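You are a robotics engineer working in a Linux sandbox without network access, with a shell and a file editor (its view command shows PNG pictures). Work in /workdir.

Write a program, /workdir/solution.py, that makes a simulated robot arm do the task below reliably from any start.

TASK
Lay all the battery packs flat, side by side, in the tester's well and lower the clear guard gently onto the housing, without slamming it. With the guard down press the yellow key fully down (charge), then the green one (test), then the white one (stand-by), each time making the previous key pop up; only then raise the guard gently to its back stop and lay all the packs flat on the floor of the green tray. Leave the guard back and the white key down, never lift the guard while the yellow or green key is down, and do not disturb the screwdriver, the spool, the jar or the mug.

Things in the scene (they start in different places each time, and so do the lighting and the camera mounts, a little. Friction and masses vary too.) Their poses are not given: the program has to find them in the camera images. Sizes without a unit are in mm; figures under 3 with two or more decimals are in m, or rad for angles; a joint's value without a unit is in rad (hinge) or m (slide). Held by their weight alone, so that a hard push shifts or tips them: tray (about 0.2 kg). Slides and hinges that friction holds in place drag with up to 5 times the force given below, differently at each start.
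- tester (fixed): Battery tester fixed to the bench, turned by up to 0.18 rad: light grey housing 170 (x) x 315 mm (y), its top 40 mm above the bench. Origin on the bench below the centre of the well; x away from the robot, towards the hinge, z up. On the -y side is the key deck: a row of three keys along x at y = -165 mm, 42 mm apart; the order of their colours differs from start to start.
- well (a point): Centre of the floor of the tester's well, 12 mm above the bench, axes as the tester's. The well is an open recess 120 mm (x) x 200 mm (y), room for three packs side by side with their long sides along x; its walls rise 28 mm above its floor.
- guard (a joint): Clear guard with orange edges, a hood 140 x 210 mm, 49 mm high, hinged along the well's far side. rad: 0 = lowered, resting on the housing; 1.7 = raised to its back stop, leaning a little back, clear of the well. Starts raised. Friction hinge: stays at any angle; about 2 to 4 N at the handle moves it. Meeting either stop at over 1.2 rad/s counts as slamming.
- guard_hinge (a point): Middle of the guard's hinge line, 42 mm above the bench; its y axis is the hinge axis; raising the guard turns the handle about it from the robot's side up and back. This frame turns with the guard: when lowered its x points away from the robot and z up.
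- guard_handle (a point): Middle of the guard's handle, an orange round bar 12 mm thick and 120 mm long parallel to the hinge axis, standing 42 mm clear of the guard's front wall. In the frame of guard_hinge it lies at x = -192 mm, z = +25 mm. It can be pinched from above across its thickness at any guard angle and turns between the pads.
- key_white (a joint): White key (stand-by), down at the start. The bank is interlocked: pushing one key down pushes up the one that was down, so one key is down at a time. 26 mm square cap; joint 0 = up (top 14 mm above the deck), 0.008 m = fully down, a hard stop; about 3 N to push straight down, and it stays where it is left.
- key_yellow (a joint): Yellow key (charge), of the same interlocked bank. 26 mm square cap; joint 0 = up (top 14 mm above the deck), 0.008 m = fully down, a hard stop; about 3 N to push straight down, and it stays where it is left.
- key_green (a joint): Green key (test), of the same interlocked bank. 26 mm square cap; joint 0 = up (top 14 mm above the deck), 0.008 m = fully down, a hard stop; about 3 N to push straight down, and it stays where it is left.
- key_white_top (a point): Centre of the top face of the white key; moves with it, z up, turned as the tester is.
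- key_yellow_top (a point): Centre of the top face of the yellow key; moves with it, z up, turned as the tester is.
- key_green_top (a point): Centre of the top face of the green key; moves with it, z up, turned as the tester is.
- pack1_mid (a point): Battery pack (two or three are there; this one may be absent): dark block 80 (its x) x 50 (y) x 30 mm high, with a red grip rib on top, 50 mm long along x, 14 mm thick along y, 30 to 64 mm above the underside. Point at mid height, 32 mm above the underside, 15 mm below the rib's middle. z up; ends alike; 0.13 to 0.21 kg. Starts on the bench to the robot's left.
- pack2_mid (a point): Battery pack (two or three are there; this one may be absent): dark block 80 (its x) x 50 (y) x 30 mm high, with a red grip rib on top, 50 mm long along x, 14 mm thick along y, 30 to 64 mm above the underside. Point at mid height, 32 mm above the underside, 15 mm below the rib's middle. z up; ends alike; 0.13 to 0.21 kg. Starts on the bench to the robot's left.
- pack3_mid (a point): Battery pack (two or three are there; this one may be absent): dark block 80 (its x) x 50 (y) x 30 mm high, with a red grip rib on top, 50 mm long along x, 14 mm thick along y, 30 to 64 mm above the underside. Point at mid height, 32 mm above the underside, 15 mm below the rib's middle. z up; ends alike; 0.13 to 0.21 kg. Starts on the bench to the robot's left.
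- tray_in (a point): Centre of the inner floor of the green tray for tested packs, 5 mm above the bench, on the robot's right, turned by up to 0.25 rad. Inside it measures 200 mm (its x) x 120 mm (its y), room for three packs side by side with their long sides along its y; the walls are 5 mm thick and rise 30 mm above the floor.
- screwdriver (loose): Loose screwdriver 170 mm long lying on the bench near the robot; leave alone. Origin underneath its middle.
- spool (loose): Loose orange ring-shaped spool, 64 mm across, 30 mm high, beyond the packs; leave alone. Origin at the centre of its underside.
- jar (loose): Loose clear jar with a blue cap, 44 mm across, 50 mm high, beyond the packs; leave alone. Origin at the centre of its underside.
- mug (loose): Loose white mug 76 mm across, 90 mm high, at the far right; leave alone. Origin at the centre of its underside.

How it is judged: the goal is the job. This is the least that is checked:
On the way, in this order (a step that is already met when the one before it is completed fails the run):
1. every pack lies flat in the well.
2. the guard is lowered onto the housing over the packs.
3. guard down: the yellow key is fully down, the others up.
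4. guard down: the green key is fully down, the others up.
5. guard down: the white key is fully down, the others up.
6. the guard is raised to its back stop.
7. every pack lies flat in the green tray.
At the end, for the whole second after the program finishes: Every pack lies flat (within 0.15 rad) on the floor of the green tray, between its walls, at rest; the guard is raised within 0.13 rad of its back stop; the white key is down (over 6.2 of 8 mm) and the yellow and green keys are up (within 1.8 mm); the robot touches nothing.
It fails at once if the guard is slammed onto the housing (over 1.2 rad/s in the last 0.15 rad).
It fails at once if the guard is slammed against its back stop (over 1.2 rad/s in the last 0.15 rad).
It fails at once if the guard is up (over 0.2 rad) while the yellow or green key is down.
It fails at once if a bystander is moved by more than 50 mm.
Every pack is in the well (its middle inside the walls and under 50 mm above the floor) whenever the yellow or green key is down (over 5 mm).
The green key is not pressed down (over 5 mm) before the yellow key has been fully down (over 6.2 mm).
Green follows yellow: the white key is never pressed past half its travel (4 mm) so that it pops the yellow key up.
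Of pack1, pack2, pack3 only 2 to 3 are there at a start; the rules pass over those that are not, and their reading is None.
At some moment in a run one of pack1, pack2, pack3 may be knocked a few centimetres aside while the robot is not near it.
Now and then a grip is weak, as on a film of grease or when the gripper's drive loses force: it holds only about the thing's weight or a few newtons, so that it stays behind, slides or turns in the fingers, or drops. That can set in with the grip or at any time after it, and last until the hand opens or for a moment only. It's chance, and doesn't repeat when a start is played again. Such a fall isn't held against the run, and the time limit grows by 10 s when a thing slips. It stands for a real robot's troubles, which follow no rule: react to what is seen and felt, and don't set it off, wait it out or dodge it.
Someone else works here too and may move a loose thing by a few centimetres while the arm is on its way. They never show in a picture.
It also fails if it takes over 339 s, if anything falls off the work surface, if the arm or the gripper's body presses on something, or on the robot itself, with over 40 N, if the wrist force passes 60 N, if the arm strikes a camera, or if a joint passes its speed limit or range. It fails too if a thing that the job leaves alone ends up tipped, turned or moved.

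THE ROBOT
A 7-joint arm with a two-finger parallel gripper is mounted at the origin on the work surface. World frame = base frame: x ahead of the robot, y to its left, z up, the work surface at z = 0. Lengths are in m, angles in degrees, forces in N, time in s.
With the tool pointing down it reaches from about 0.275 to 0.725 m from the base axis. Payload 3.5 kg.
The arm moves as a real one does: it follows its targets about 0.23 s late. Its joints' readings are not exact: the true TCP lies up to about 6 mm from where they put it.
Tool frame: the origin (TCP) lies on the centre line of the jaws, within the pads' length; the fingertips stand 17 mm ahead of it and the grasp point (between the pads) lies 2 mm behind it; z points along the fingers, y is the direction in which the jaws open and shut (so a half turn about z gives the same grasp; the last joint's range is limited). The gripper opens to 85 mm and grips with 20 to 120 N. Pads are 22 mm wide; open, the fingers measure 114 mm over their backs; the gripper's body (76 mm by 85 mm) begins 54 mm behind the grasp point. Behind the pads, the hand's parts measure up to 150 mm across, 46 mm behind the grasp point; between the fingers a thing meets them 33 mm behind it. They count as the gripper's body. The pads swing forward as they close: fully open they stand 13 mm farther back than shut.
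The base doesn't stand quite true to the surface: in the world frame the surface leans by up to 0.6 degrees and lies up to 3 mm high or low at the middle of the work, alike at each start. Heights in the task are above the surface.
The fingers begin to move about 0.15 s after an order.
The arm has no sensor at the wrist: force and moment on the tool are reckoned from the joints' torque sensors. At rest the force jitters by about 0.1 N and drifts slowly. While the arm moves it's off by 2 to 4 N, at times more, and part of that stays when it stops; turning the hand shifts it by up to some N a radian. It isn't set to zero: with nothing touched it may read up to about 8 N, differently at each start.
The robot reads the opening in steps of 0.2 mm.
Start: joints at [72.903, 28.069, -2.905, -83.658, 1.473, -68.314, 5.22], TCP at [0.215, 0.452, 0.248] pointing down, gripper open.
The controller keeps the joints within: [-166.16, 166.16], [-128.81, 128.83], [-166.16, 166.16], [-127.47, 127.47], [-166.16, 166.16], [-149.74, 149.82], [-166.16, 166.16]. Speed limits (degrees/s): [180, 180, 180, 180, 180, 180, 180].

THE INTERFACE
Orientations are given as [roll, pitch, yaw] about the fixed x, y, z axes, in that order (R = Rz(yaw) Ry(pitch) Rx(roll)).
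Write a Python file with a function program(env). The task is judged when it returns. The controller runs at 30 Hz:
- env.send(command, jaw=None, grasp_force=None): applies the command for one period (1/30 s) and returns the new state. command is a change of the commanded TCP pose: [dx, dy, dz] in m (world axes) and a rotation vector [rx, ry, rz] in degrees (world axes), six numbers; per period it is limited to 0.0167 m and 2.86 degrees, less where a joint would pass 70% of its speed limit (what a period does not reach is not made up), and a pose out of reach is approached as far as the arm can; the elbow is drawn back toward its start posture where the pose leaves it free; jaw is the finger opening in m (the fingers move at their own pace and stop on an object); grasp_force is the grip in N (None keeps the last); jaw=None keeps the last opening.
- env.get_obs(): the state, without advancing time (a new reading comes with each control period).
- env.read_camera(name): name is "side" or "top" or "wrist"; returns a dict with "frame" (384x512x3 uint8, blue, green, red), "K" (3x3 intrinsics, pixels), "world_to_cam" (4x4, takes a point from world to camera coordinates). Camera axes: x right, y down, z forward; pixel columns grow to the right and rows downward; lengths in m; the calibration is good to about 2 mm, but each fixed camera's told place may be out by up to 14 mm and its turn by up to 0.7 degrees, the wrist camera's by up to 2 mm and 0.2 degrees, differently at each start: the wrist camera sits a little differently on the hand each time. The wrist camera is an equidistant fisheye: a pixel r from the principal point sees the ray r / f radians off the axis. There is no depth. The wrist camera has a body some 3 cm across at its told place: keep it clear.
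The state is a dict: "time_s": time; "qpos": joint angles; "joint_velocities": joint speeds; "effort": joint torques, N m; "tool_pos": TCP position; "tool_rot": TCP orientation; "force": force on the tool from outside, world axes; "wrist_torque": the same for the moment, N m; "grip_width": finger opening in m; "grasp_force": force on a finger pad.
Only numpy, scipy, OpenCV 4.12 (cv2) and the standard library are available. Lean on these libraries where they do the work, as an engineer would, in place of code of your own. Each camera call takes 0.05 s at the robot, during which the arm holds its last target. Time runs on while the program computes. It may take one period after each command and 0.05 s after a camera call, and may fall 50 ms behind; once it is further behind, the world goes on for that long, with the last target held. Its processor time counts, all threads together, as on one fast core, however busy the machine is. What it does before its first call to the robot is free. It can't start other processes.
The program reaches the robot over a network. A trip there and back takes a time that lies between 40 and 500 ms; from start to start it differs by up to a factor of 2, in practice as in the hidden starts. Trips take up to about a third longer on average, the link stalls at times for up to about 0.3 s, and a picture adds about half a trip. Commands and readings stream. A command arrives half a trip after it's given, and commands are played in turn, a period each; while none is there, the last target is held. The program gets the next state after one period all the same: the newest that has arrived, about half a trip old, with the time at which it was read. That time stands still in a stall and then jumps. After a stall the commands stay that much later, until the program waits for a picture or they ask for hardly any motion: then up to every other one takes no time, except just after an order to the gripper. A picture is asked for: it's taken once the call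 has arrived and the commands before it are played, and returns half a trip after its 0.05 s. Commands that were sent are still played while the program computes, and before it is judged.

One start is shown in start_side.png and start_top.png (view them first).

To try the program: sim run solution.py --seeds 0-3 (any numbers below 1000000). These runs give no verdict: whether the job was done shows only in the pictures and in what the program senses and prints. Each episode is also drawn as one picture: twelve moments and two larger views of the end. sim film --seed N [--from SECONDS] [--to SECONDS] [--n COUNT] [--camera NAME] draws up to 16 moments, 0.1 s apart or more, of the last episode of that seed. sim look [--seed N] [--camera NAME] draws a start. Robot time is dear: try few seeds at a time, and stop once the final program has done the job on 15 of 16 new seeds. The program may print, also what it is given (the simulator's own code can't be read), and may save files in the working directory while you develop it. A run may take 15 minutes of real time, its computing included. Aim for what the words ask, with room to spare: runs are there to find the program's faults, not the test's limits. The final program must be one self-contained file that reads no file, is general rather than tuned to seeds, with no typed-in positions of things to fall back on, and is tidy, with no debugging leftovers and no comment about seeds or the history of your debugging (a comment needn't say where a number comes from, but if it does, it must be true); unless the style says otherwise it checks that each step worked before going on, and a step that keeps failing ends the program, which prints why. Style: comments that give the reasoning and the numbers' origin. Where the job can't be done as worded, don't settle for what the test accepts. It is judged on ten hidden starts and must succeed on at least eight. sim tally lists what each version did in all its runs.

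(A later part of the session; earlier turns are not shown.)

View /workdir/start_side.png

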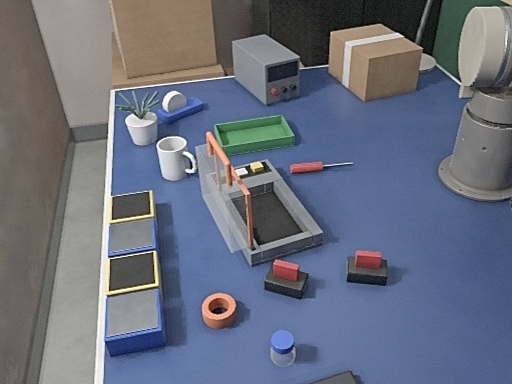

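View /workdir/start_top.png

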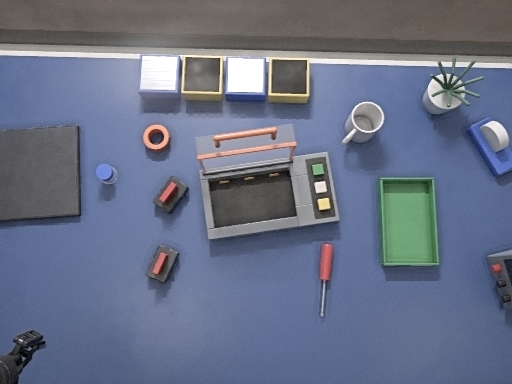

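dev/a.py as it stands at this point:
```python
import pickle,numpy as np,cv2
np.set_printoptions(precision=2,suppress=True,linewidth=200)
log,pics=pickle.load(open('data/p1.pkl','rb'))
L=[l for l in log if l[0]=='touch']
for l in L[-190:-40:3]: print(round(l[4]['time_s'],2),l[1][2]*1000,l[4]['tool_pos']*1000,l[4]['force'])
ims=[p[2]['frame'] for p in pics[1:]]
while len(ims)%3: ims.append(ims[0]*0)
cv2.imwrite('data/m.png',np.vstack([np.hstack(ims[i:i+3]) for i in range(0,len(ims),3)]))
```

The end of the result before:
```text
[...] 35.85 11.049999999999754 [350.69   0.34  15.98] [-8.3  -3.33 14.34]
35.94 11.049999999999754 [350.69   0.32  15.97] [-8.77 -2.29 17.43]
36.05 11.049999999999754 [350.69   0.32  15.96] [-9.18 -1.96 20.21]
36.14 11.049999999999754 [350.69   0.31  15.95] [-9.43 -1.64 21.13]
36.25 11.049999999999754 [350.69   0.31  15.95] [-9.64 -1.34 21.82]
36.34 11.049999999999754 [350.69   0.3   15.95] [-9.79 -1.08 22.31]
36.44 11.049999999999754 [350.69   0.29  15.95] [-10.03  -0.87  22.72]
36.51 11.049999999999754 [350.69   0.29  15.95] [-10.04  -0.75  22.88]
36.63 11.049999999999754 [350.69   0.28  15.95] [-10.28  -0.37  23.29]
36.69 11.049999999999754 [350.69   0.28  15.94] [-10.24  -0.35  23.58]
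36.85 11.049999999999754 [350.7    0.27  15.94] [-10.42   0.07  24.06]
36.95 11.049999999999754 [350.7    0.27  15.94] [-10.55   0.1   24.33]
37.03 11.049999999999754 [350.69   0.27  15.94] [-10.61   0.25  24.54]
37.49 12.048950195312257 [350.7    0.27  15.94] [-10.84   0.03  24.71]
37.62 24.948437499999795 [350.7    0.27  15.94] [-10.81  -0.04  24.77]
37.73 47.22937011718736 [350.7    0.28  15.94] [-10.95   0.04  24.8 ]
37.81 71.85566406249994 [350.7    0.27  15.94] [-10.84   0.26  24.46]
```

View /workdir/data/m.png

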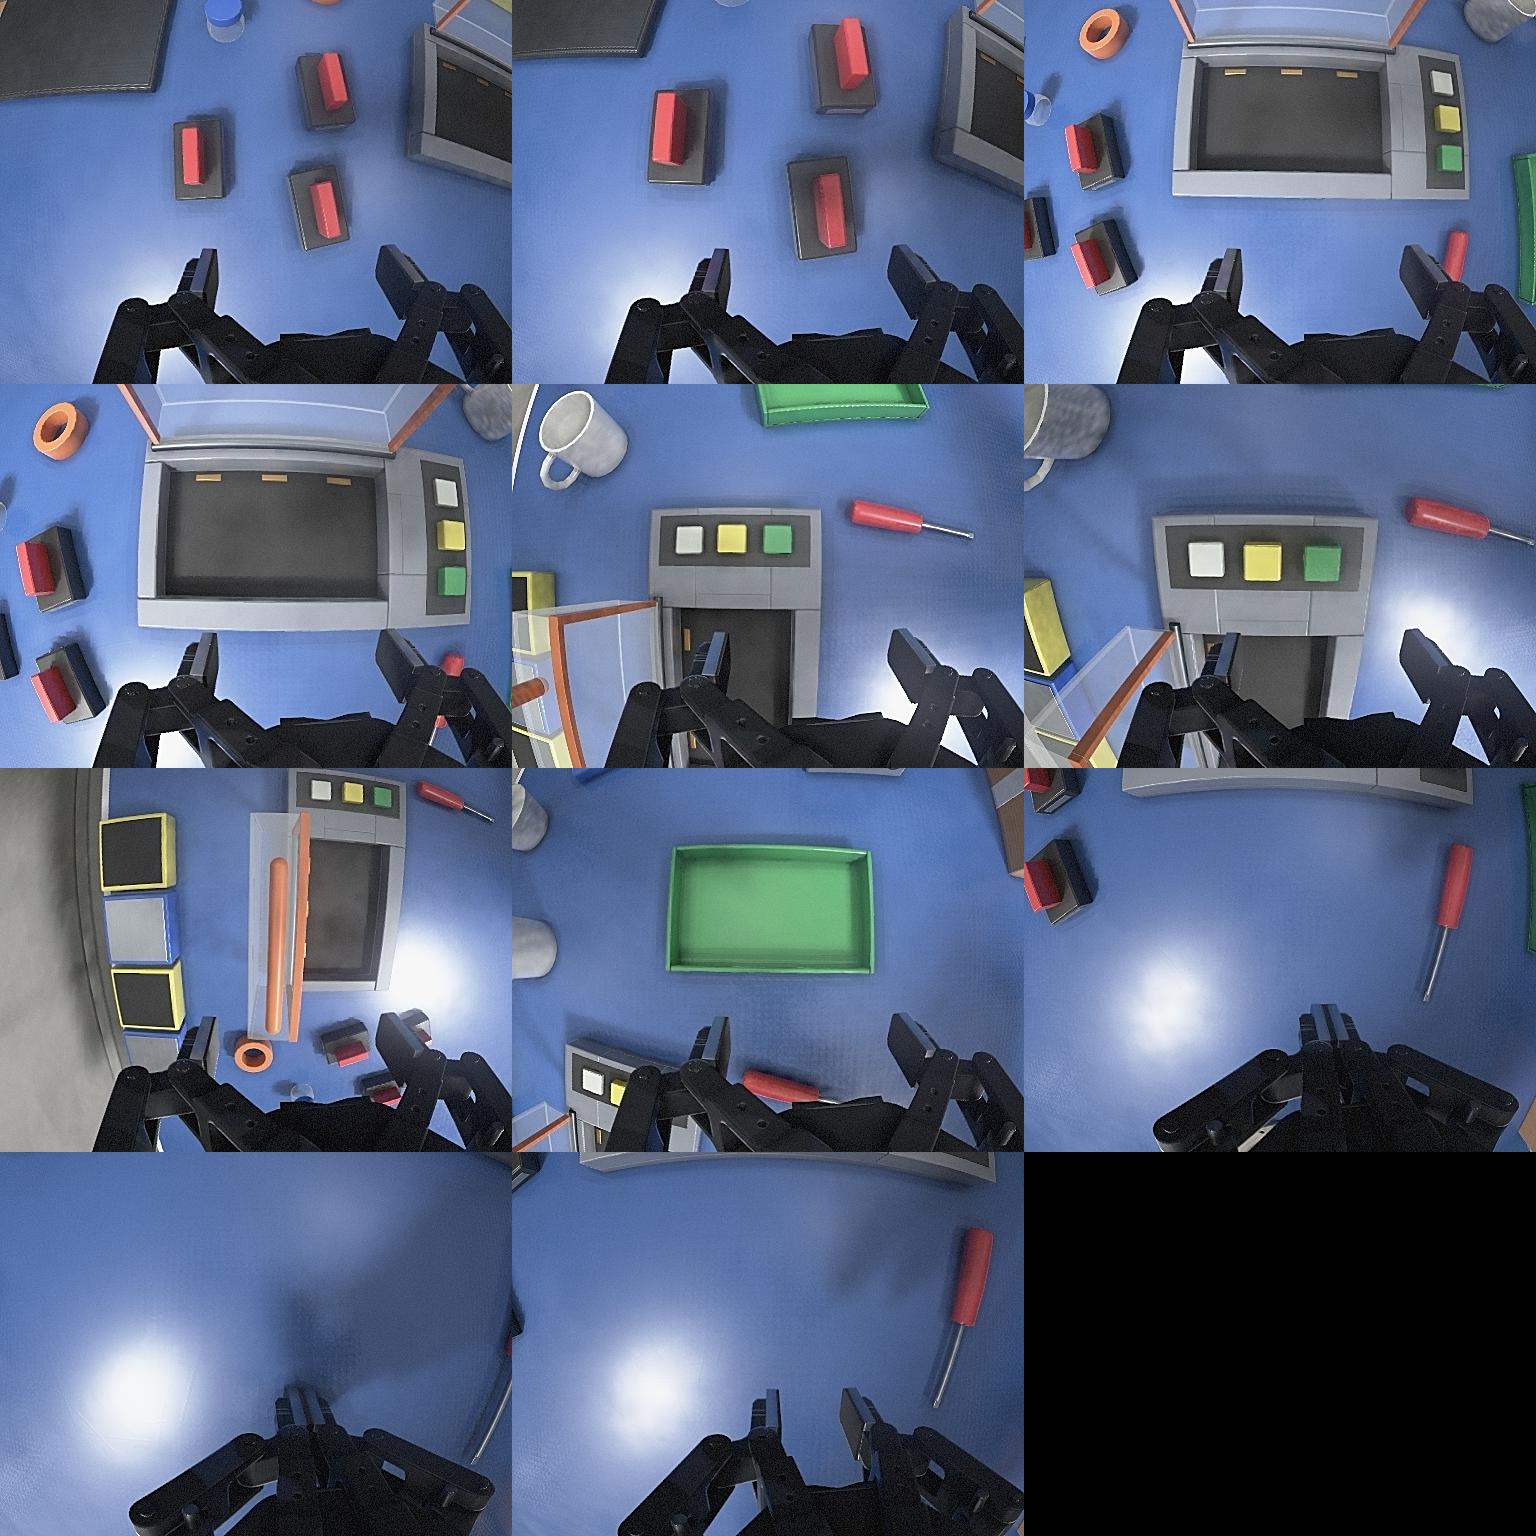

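```bash
cd /workdir; cat > dev/a.py <<'E'
import pickle,numpy as np,cv2
log,pics=pickle.load(open('data/p1.pkl','rb'))
P={p[0]:p[2]['frame'] for p in pics}
up=lambda im,f=3: cv2.resize(im,None,fx=f,fy=f,interpolation=cv2.INTER_CUBIC)
cv2.imwrite('data/m.png',up(P['well2'][:290],3.5))
cv2.imwrite('data/m2.png',np.hstack([up(P['pack'][:280,120:380]),up(P['handle'][:280,200:460])]))
E
python3 dev/a.py
cat > dev/fk.py <<'E'
import pickle,numpy as np
from scipy.spatial.transform import Rotation as Rot
from scipy.optimize import least_squares
np.set_printoptions(precision=4,suppress=True,linewidth=200)
log,pics=pickle.load(open('data/p1.pkl','rb'))
O=[l[4] for l in log[::6]]
Q=np.radians([o['qpos'] for o in O]);Pp=np.array([o['tool_pos'] for o in O]);Rr=Rot.from_euler('xyz',[o['tool_rot'] for o in O],degrees=True)
import itertools
best=[]
for s in itertools.product([1,-1],repeat=7):
    R=Rot.identity(len(Q))
    for j in range(7): R=R*Rot.from_euler('zyzyzyz'[j],s[j]*Q[:,j])
    D=R.inv()*Rr; best.append((np.mean((D*D.mean().inv()).magnitude()),s,D.mean().as_euler('xyz',degrees=True)))
best.sort(key=lambda b:b[0]); print(best[:2])
s=best[0][1]
R=Rot.identity(len(Q));Ms=[np.tile(np.eye(3),(len(Q),1,1))]
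for j in range(7): R=R*Rot.from_euler('zyzyzyz'[j],s[j]*Q[:,j]); Ms.append(R.as_matrix())
cols=[(0,2),(1,0),(2,0),(2,2),(3,0),(4,0),(4,2),(5,0),(6,0),(6,2),(1,1),(3,1),(5,1)]
A=np.stack([Ms[j][:,:,k].ravel() for j,k in cols],1)
x,res,*_=np.linalg.lstsq(A,Pp.ravel(),rcond=None); print(dict(zip(cols,x.round(4))),np.abs(A@x-Pp.ravel()).max())
E
python3 dev/fk.py
```

View /workdir/data/m.png

View /workdir/data/m2.png

```text
[(np.float64(3.7277017996258276e-16), (1, 1, 1, -1, 1, -1, 1), array([  0.    ,   0.    , 179.9996])), (np.float64(0.2727579810905699), (1, -1, 1, 1, 1, 1, 1), array([ -0.3502,  12.9869, 179.9597]))]
{(0, 2): np.float64(0.3447), (1, 0): np.float64(-0.0), (2, 0): np.float64(0.0), (2, 2): np.float64(0.4167), (3, 0): np.float64(-0.0), (4, 0): np.float64(0.0), (4, 2): np.float64(0.3311), (5, 0): np.float64(0.0), (6, 0): np.float64(-0.0), (6, 2): np.float64(0.3441), (1, 1): np.float64(0.1194), (3, 1): np.float64(-0.0993), (5, 1): np.float64(-0.0761)} 2.220446049250313e-15
```

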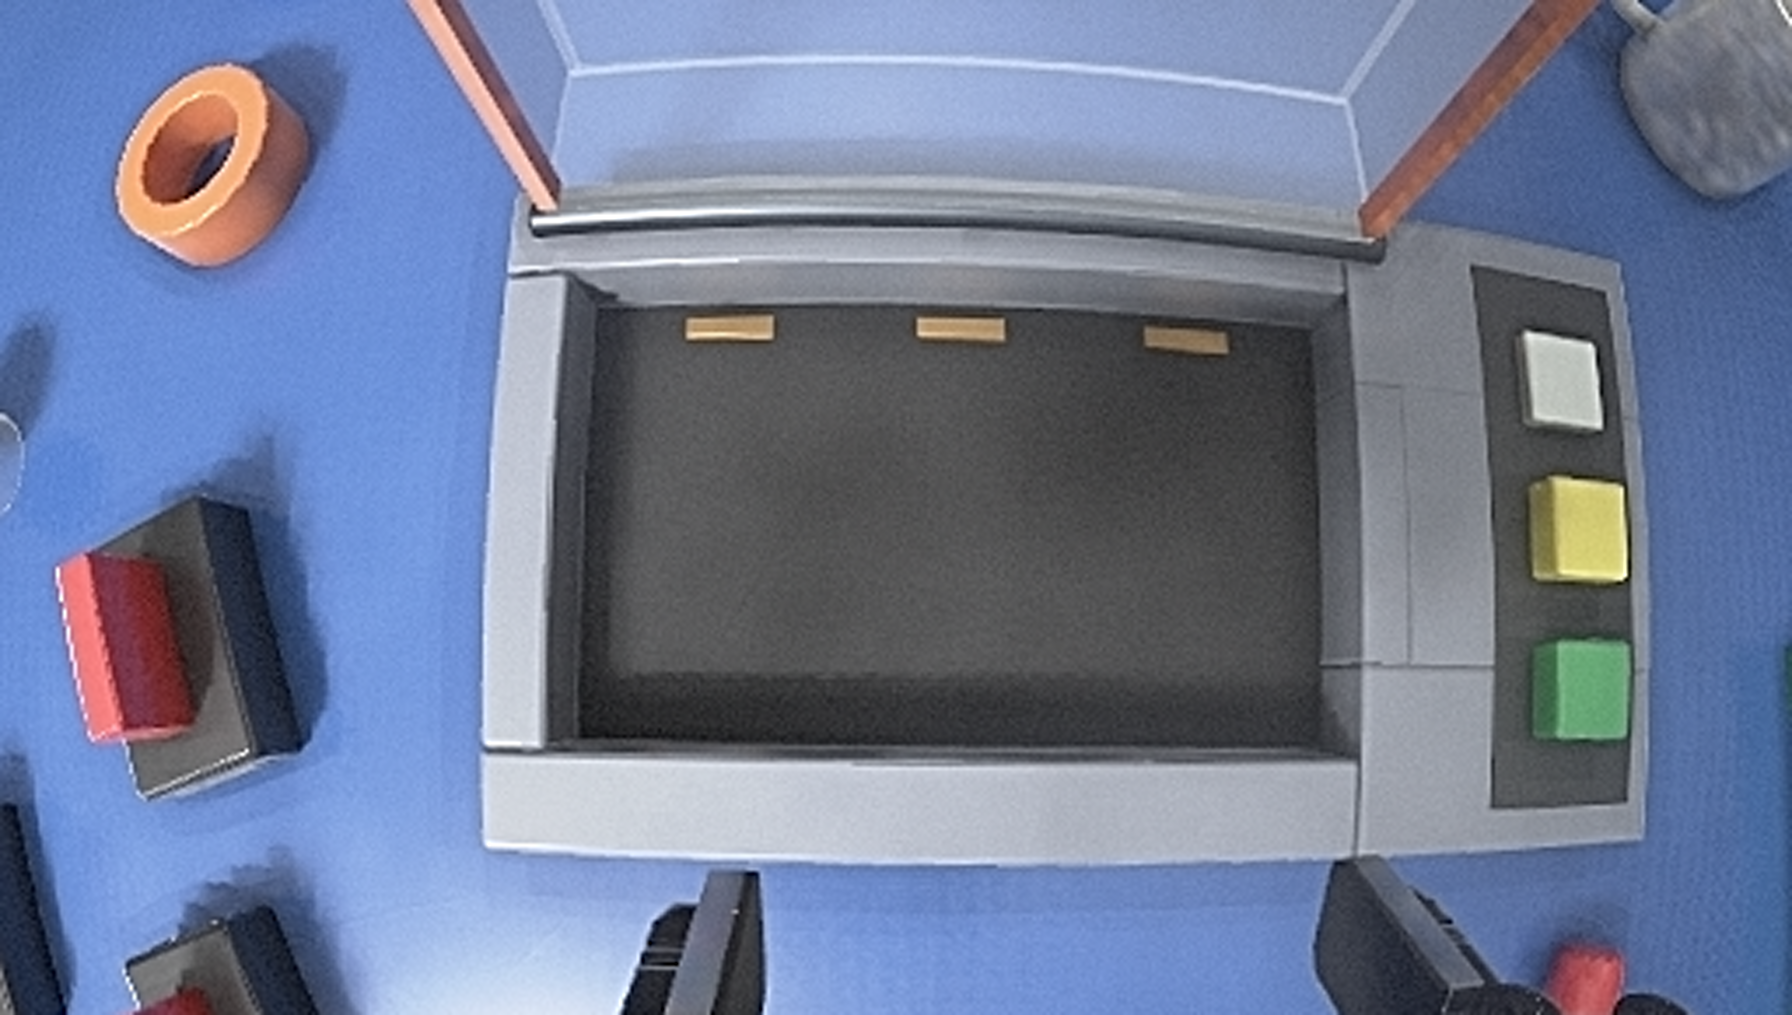

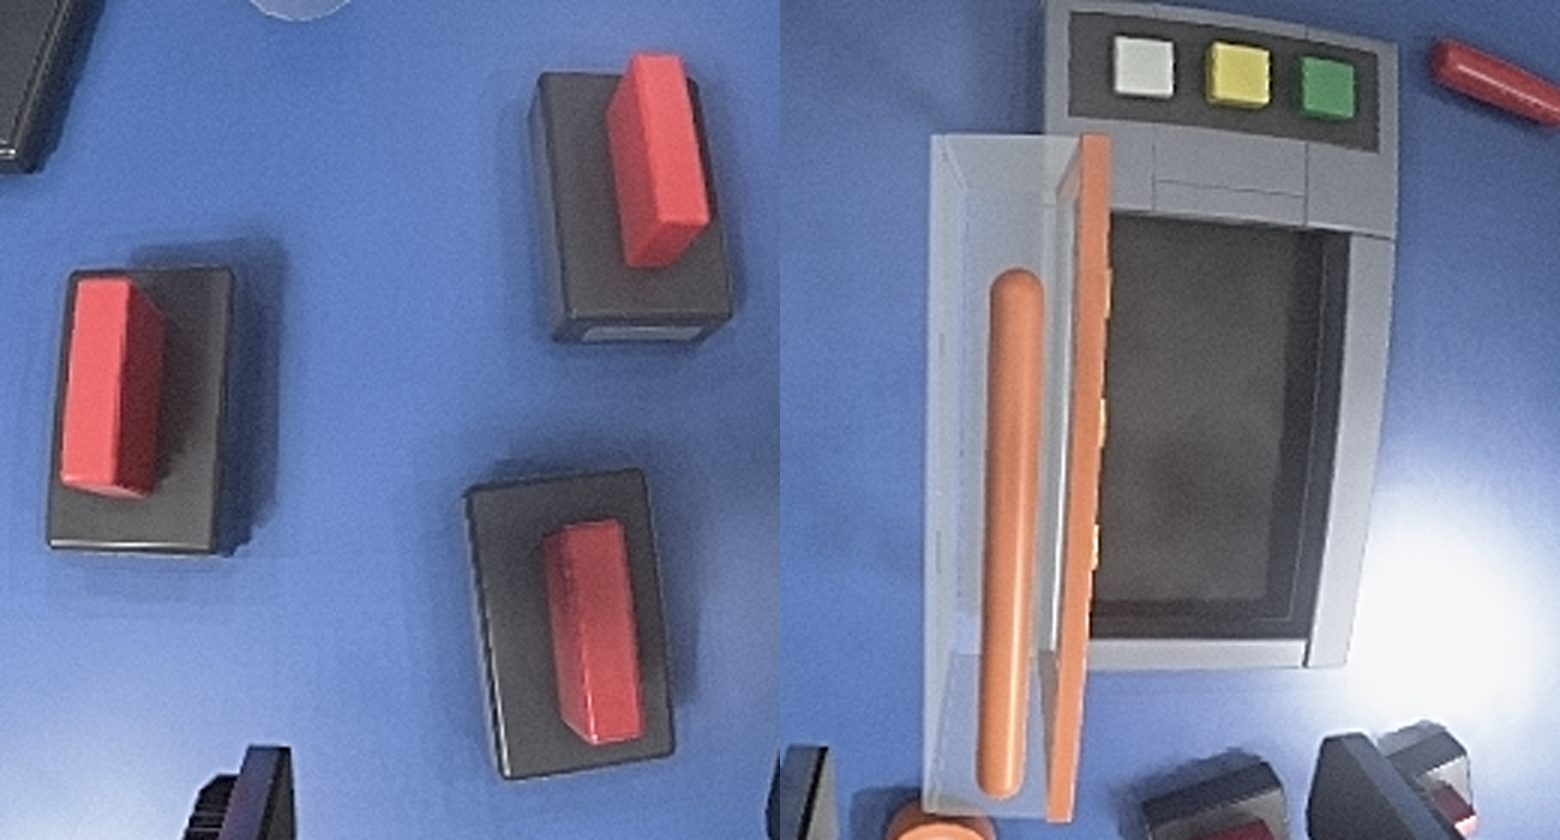

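```bash
cd /workdir; mkdir -p data/starts; cat > dev/probe2.py <<'E'
import numpy as np, pickle, time, os
def program(env):
    o=env.get_obs()
    D={n:env.read_camera(n) for n in ['top','wrist']}
    D['obs']=o
    print(np.round(o['tool_pos'],4),np.round(o['tool_rot'],2),env.get_obs()['time_s'])
    pickle.dump(D,open('/workdir/data/starts/%d.pkl'%int(abs(D['top']['K'][0,2]*1e4)),'wb'))
E
sim run dev/probe2.py --seeds 0-23 | grep -v -e peaks -e printed -e drawn; ls data/starts | wc -l
cat > dev/a.py <<'E'
import pickle,numpy as np,cv2,glob
ims=[pickle.load(open(f,'rb'))['top']['frame'][30:350,40:500] for f in sorted(glob.glob('data/starts/*'))]
cv2.imwrite('data/m.png',np.vstack([np.hstack(ims[i:i+4]) for i in range(0,24,4)]))
E
python3 dev/a.py
```

View /workdir/data/m.png

```text
seed 0: ran (1.8 s)
    [0.2133 0.4514 0.2441] [-179.96    0.47   64.65] 0.4417
seed 1: ran (2.02 s)
    [0.2133 0.4514 0.2441] [-179.96    0.47   64.65] 0.575
seed 2: ran (1.82 s)
    [0.2133 0.4514 0.2441] [-179.96    0.47   64.65] 0.4583
seed 3: ran (1.78 s)
    [0.2133 0.4514 0.2441] [-179.96    0.47   64.65] 0.425
seed 4: ran (2.09 s)
    [0.2133 0.4514 0.2441] [-179.96    0.47   64.65] 0.6917
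seed 5: ran (1.89 s)
    [0.2133 0.4514 0.2441] [-179.96    0.47   64.65] 0.525
seed 6: ran (2.04 s)
    [0.2133 0.4514 0.2441] [-179.96    0.47   64.65] 0.6417
seed 7: ran (1.82 s)
    [0.2133 0.4514 0.2441] [-179.96    0.47   64.65] 0.4583
seed 8: ran (2.07 s)
    [0.2133 0.4514 0.2441] [-179.96    0.47   64.65] 0.675
seed 9: ran (1.78 s)
    [0.2133 0.4514 0.2441] [-179.96    0.47   64.65] 0.425
seed 10: ran (1.87 s)
    [0.2133 0.4514 0.2441] [-179.96    0.47   64.65] 0.4833
seed 11: ran (1.94 s)
    [0.2133 0.4514 0.2441] [-179.96    0.47   64.65] 0.5583
seed 12: ran (1.87 s)
    [0.2133 0.4514 0.2441] [-179.96    0.47   64.65] 0.475
seed 13: ran (2.06 s)
    [0.2133 0.4514 0.2441] [-179.96    0.47   64.65] 0.65
seed 14: ran (1.83 s)
    [0.2133 0.4514 0.2441] [-179.96    0.47   64.65] 0.4667
seed 15: ran (1.86 s)
    [0.2133 0.4514 0.2441] [-179.96    0.47   64.65] 0.4917
seed 16: ran (1.97 s)
    [0.2133 0.4514 0.2441] [-179.96    0.47   64.65] 0.5667
seed 17: ran (2.03 s)
    [0.2133 0.4514 0.2441] [-179.96    0.47   64.65] 0.6417
seed 18: ran (1.93 s)
    [0.2133 0.4514 0.2441] [-179.96    0.47   64.65] 0.55
seed 19: ran (1.99 s)
    [0.2133 0.4514 0.2441] [-179.96    0.47   64.65] 0.6083
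seed 20: ran (1.82 s)
    [0.2133 0.4514 0.2441] [-179.96    0.47   64.65] 0.4667
seed 21: ran (1.89 s)
    [0.2133 0.4514 0.2441] [-179.96    0.47   64.65] 0.5083
seed 22: ran (2.09 s)
    [0.2133 0.4514 0.2441] [-179.96    0.47   64.65] 0.6917
seed 23: ran (1.77 s)
    [0.2133 0.4514 0.2441] [-179.96    0.47   64.65] 0.4083
24 run
1
Traceback (most recent call last):
  File "/workdir/dev/a.py", line 3, in <module>
    cv2.imwrite('data/m.png',np.vstack([np.hstack(ims[i:i+4]) for i in range(0,24,4)]))
                                        ~~~~~~~~~^^^^^^^^^^^^
ValueError: need at least one array to concatenate
```

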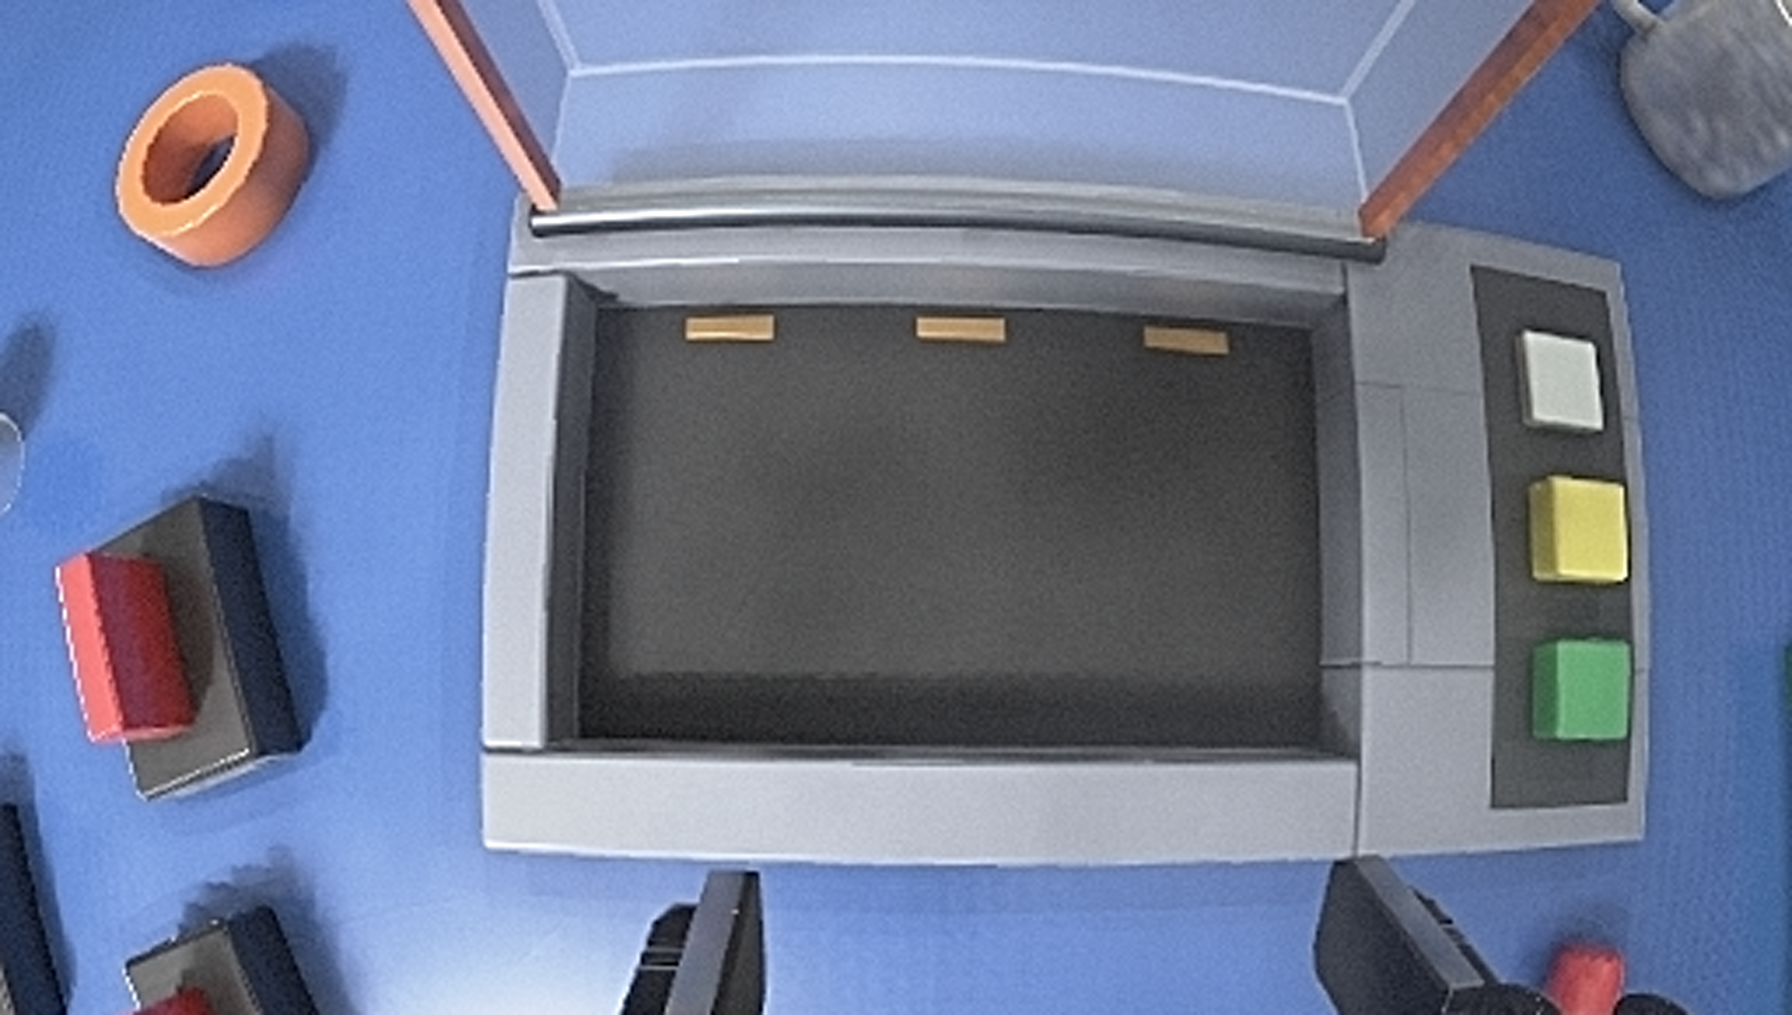

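```bash
cd /workdir; rm data/starts/*; sed -i "s/int(abs(D\['top'\]\['K'\]\[0,2\]\*1e4))/int(abs(D['top']['world_to_cam'][0,3]*1e8))/" dev/probe2.py
sim run dev/probe2.py --seeds 0-19 | tail -1; ls data/starts | wc -l; sed -i 's/0,24,4/0,20,4/' dev/a.py; python3 dev/a.py
```

View /workdir/data/m.png

```text
20 run
20
```

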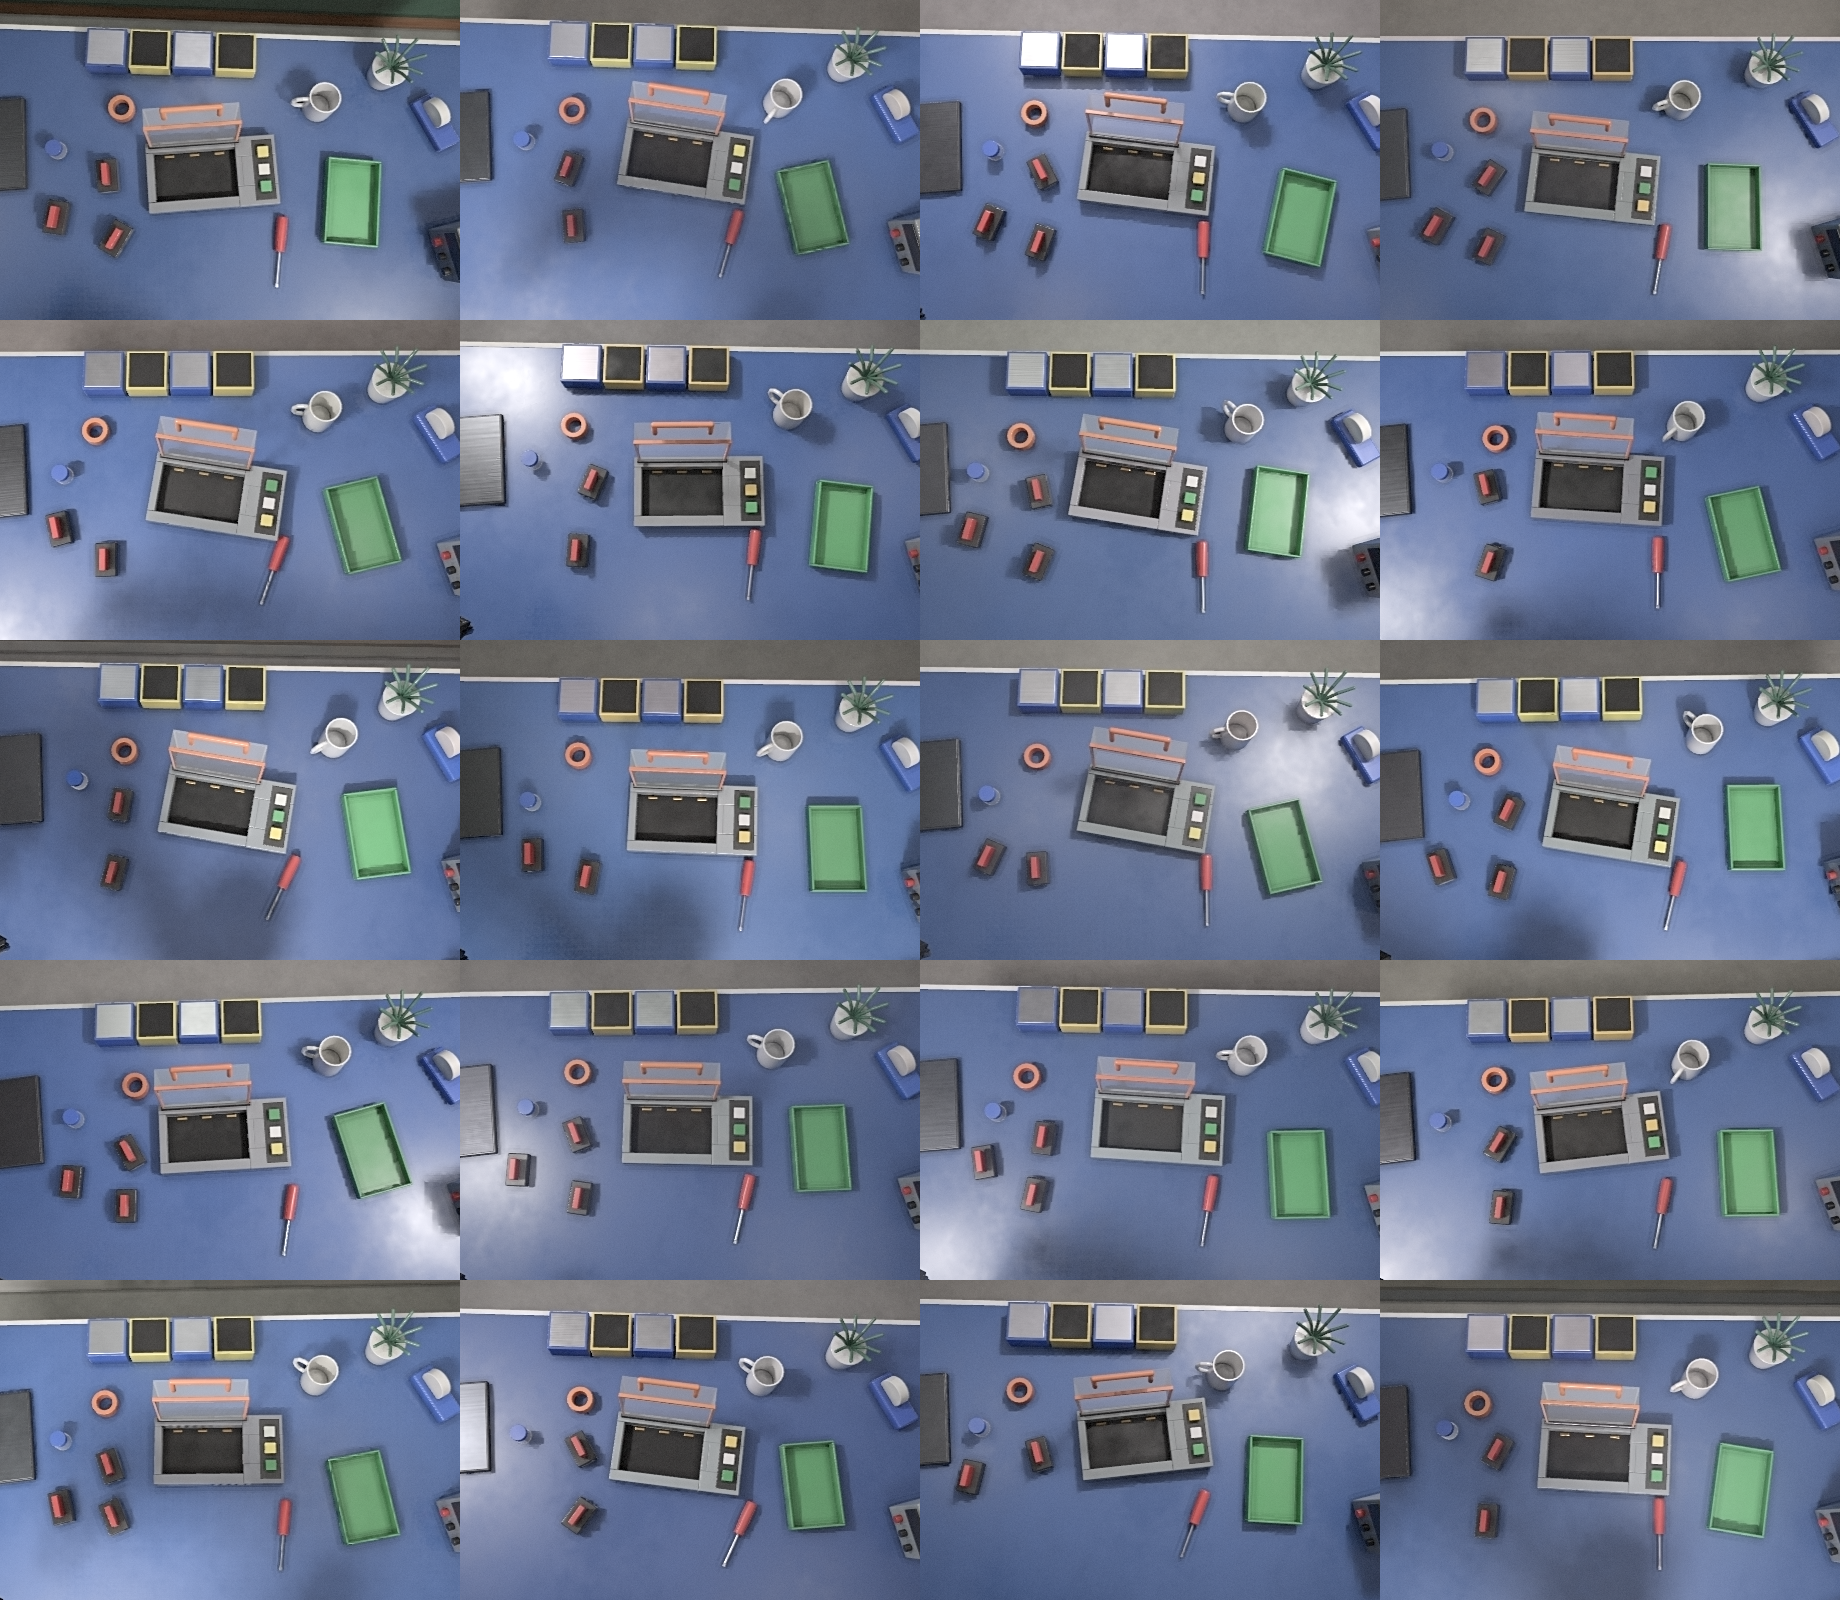

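```bash
cd /workdir; cat > dev/vis.py <<'E'
import numpy as np, cv2
from scipy.optimize import least_squares
from scipy.spatial.transform import Rotation as Rot
class View:
    def __init__(s,shot,fish):
        s.bgr=shot['frame']; K=np.array(shot['K']); s.f=K[0,0]; s.c=K[:2,2]; s.W=np.array(shot['world_to_cam']); s.fish=fish
        s.eye=np.linalg.inv(s.W)[:3,3]
    def project(s,P):
        c=P@s.W[:3,:3].T+s.W[:3,3]
        if not s.fish: return s.c+s.f*c[...,:2]/c[...,2:]
        r=np.linalg.norm(c[...,:2],axis=-1,keepdims=True)+1e-12
        return s.c+s.f*np.arctan2(r,c[...,2:])*c[...,:2]/r
    def ray(s,px):
        d=(np.array(px,float)-s.c)/s.f; r=np.linalg.norm(d)
        return s.W[:3,:3].T@np.r_[d/r*np.sin(r),np.cos(r)]
E
cat > dev/a.py <<'E'
import pickle,numpy as np,cv2,sys
sys.path.insert(0,'dev')
from vis import *
log,pics=pickle.load(open('data/p1.pkl','rb'))
V={p[0]:View(p[2],p[1]=='wrist') for p in pics}
xs=np.arange(0.70,0.46,-0.0005);ys=np.arange(0.21,-0.16,-0.0005)
X,Y=np.meshgrid(xs,ys,indexing='ij')
ims=[]
for n in ['well','well2','keys','keys2','handle','top']:
    px=V[n].project(np.stack([X,Y,X*0+0.04],-1)).astype(np.float32)
    im=cv2.remap(V[n].bgr,px[...,0],px[...,1],cv2.INTER_CUBIC)
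    im[::40,::4]=(0,255,255); im[::4,20::40]=(0,255,255); ims.append(im)
cv2.imwrite('data/m.png',np.vstack([np.hstack(ims[i:i+2]) for i in range(0,6,2)]))
E
python3 dev/a.py
```

View /workdir/data/m.png

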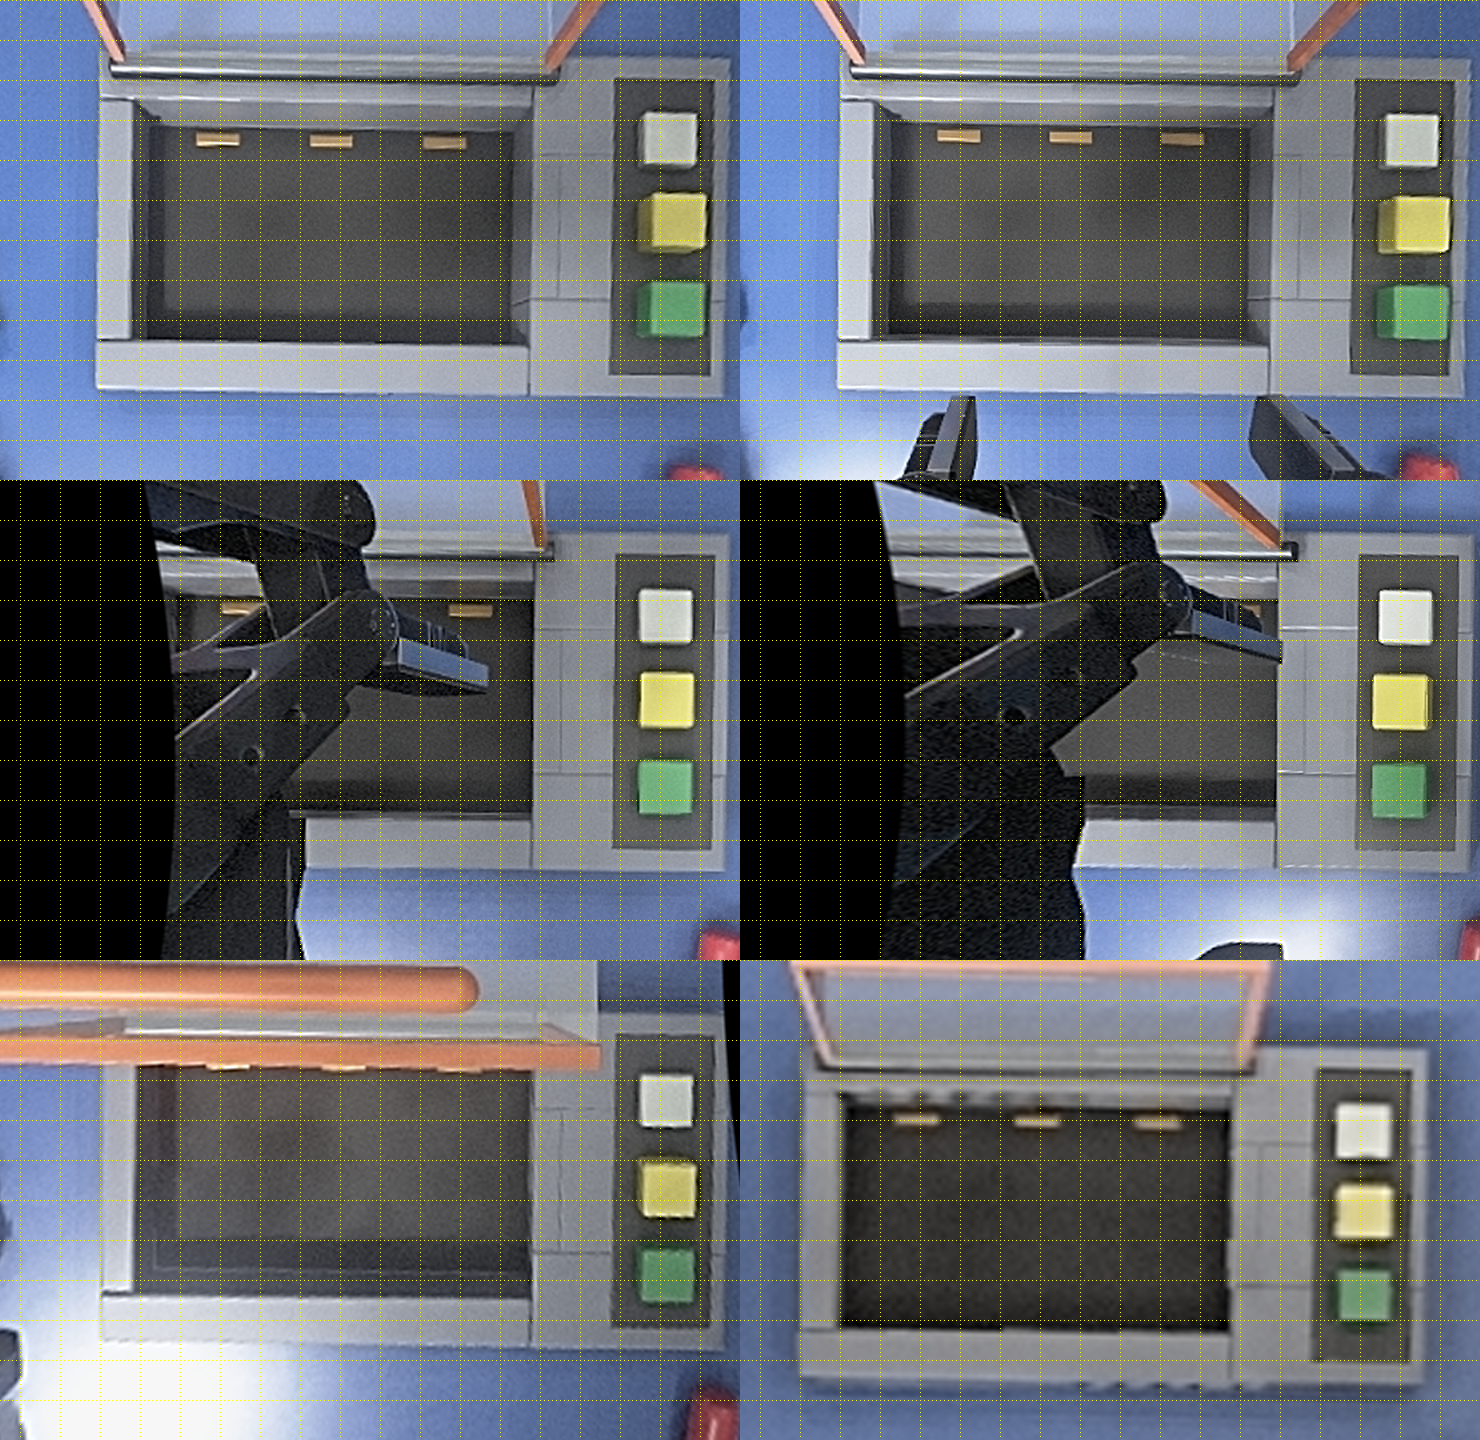

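```bash
cd /workdir; cat > dev/a.py <<'E'
import pickle,numpy as np,cv2
np.set_printoptions(precision=2,suppress=True,linewidth=200)
log,pics=pickle.load(open('data/p1.pkl','rb'))
for tag in ['well','tray']:
  L=[l for l in log if l[0]==tag]
  for l in L[-48::2]: print(round(l[4]['time_s'],2),(l[1]-L[-1][1])*1000,(l[4]['tool_pos']-L[-1][1])*1000,l[4]['force'],np.abs(l[4]['joint_velocities']).max().round(2))
  p=[p for p in pics if p[0]==tag][0]; print('pic',p[3]['time_s'],(p[3]['tool_pos']-L[-1][1])*1000)
for l in [l for l in log if l[3] is not None][::2]: print(round(l[4]['time_s'],2),l[3],l[4]['grip_width'],round(l[4]['grasp_force'],1))
E
python3 dev/a.py
```

```text
5.06 [-40.56 141.97 -34.77] [-62.97 226.65 -51.39] [-5.91 -3.71 -3.  ] 13.15
5.14 [-36.12 126.41 -30.96] [-60.13 216.58 -48.74] [-4.51 -2.45 -1.54] 15.11
5.2 [-31.65 110.79 -27.13] [-57.65 208.41 -46.63] [-5.1  -2.57 -2.16] 18.79
5.24 [-27.24  95.34 -23.35] [-55.59 201.58 -44.92] [-5.87 -2.51 -2.88] 20.81
5.33 [-22.94  80.28 -19.66] [-50.53 184.49 -40.63] [-6.15 -2.93 -2.65] 25.52
5.4 [-18.81  65.85 -16.13] [-46.35 170.32 -37.04] [-5.32 -4.38 -1.3 ] 28.37
5.47 [-14.93  52.26 -12.8 ] [-42.11 155.58 -33.37] [-6.   -4.24 -2.59] 30.87
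5.53 [-11.36  39.76  -9.74] [-38.45 142.63 -30.19] [-5.58 -3.16 -2.51] 32.82
5.61 [-8.16 28.55 -6.99] [-33.1  123.65 -25.54] [-7.09 -3.25 -3.3 ] 34.69
5.66 [-5.39 18.88 -4.62] [-29.88 112.15 -22.72] [-6.65 -3.23 -2.74] 35.03
5.72 [-3.13 10.96 -2.68] [-25.95  97.16 -19.16] [-5.82 -3.64 -1.98] 34.19
5.81 [-1.43  5.02 -1.23] [-22.56  79.01 -15.69] [-6.58 -4.94 -3.52] 32.93
5.87 [-0.37  1.29 -0.32] [-19.77  67.16 -13.1 ] [-7.11 -4.1  -3.44] 32.74
5.94 [0. 0. 0.] [-15.65  52.71  -9.47] [-6.88 -3.45 -2.49] 31.52
6.0 [0. 0. 0.] [-12.64  42.09  -6.8 ] [-7.99 -4.29 -2.56] 29.68
6.06 [0. 0. 0.] [-9.96 32.21 -4.37] [-5.09 -3.57 -2.69] 27.21
6.12 [0. 0. 0.] [-7.3  22.16 -1.93] [-6.84 -3.43 -3.28] 23.61
6.18 [0. 0. 0.] [-5.31 14.66 -0.1 ] [-7.51 -4.13 -3.27] 19.57
6.24 [0. 0. 0.] [-3.7   8.55  1.4 ] [-7.47 -3.5  -2.28] 15.39
6.34 [0. 0. 0.] [-1.4   2.73  3.05] [-8.29 -3.36 -3.32] 6.93
6.41 [0. 0. 0.] [-0.35  1.49  3.51] [-8.45 -3.27 -2.83] 3.66
6.47 [0. 0. 0.] [0.17 0.96 3.71] [-7.78 -3.07 -3.32] 2.03
6.48 [0. 0. 0.] [0.22 0.91 3.74] [-7.77 -3.16 -3.35] 1.89
6.55 [0. 0. 0.] [0.53 0.68 3.95] [-7.47 -2.95 -3.18] 1.41
pic 7.025 [1.56 1.03 4.58]
18.95 [ 18.15 145.23  72.62] [ 39.07 171.94  90.46] [-6.5  1.7 -1.6] 17.12
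19.01 [ 16.88 135.    67.5 ] [ 33.37 168.24  89.25] [-7.04  2.07 -1.36] 12.93
19.07 [ 15.36 122.89  61.45] [ 28.45 165.05  87.83] [-7.08  2.05 -1.82] 8.55
19.15 [ 13.67 109.38  54.69] [ 25.01 162.6   86.38] [-7.52  2.89 -1.11] 5.93
19.22 [11.87 94.92 47.46] [ 23.46 160.19  85.06] [-6.71  3.44 -0.99] 6.72
19.27 [10. 80. 40.] [ 22.6  157.73  84.06] [-6.8   3.86 -1.22] 9.15
19.34 [ 8.13 65.08 32.54] [ 21.59 151.42  81.5 ] [-5.94  4.84 -1.01] 14.53
19.4 [ 6.33 50.62 25.31] [ 20.34 144.55  77.8 ] [-6.16  3.08 -1.42] 18.6
19.47 [ 4.64 37.11 18.55] [ 18.8  135.29  72.54] [-7.23  3.29 -1.24] 23.64
19.53 [ 3.12 25.   12.5 ] [ 17.37 124.22  66.76] [-7.62  3.68 -2.5 ] 28.21
19.62 [ 1.85 14.77  7.38] [ 15.47 108.32  58.75] [-7.58  4.29 -0.88] 33.49
19.68 [0.86 6.87 3.44] [13.76 94.5  51.79] [-9.27  3.36 -0.77] 36.68
19.75 [0.22 1.8  0.9 ] [11.95 80.21 44.56] [-8.    3.05 -2.5 ] 39.08
19.77 [0. 0. 0.] [11.25 74.82 41.84] [-7.49  3.55 -2.17] 39.6
19.87 [0. 0. 0.] [ 8.69 55.47 32.03] [-7.07  3.18 -2.89] 40.04
19.95 [0. 0. 0.] [ 6.43 39.23 23.74] [-7.62  3.95 -1.83] 37.73
19.98 [0. 0. 0.] [ 5.56 33.31 20.69] [-7.8   4.28 -2.31] 35.88
20.02 [0. 0. 0.] [ 4.54 26.5  17.17] [-8.24  3.81 -2.06] 33.01
20.14 [0. 0. 0.] [ 2.09 11.85  9.41] [-8.06  4.96 -2.73] 20.92
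20.21 [0. 0. 0.] [1.2  6.9  6.75] [-8.51  3.5  -2.2 ] 12.94
20.28 [0. 0. 0.] [1.01 3.85 5.4 ] [-8.31  3.64 -3.13] 7.1
20.34 [0. 0. 0.] [1.3  2.58 5.11] [-8.22  4.41 -3.56] 4.62
20.41 [0. 0. 0.] [1.51 1.63 5.05] [-7.99  4.62 -3.52] 3.52
20.47 [0. 0. 0.] [1.38 0.98 5.01] [-7.65  4.02 -3.68] 3.07
pic 20.9333 [0.51 0.33 4.15]
23.01 0.0 0.085324 0.0
23.04 0.0 0.085324 0.0
23.14 0.0 0.085324 0.0
23.2 0.0 0.085324 0.0
23.27 0.0 0.085324 0.0
23.33 0.0 0.085324 0.0
23.38 0.0 0.084826 0.0
23.44 0.0 0.077688 0.0
23.49 0.0 0.070882 0.0
23.55 0.0 0.062748 0.0
23.68 0.0 0.04399 0.0
23.73 0.0 0.03486 0.0
23.8 0.0 0.024236 0.0
23.87 0.0 0.013611999999999999 0.0
23.94 0.0 0.0021579999999999998 0.0
24.0 0.0 0.0 0.0
24.07 0.0 0.0 0.0
24.13 0.0 0.0 0.0
38.04 0.035 0.0 0.0
38.11 0.035 0.0 0.0
38.17 0.035 0.0 0.0
38.23 0.035 0.0 0.0
38.32 0.035 0.0 0.0
38.38 0.035 0.0 0.0
38.44 0.035 0.000498 0.0
38.52 0.035 0.012118 0.0
38.57 0.035 0.01826 0.0
38.64 0.035 0.029547999999999998 0.0
38.73 0.035 0.035026 0.0
38.78 0.035 0.035026 0.0
38.86 0.035 0.035026 0.0
38.92 0.035 0.035026 0.0
38.92 0.035 0.035026 0.0
38.92 0.035 0.035026 0.0
38.92 0.035 0.035026 0.0
39.19 0.035 0.035026 0.0
```

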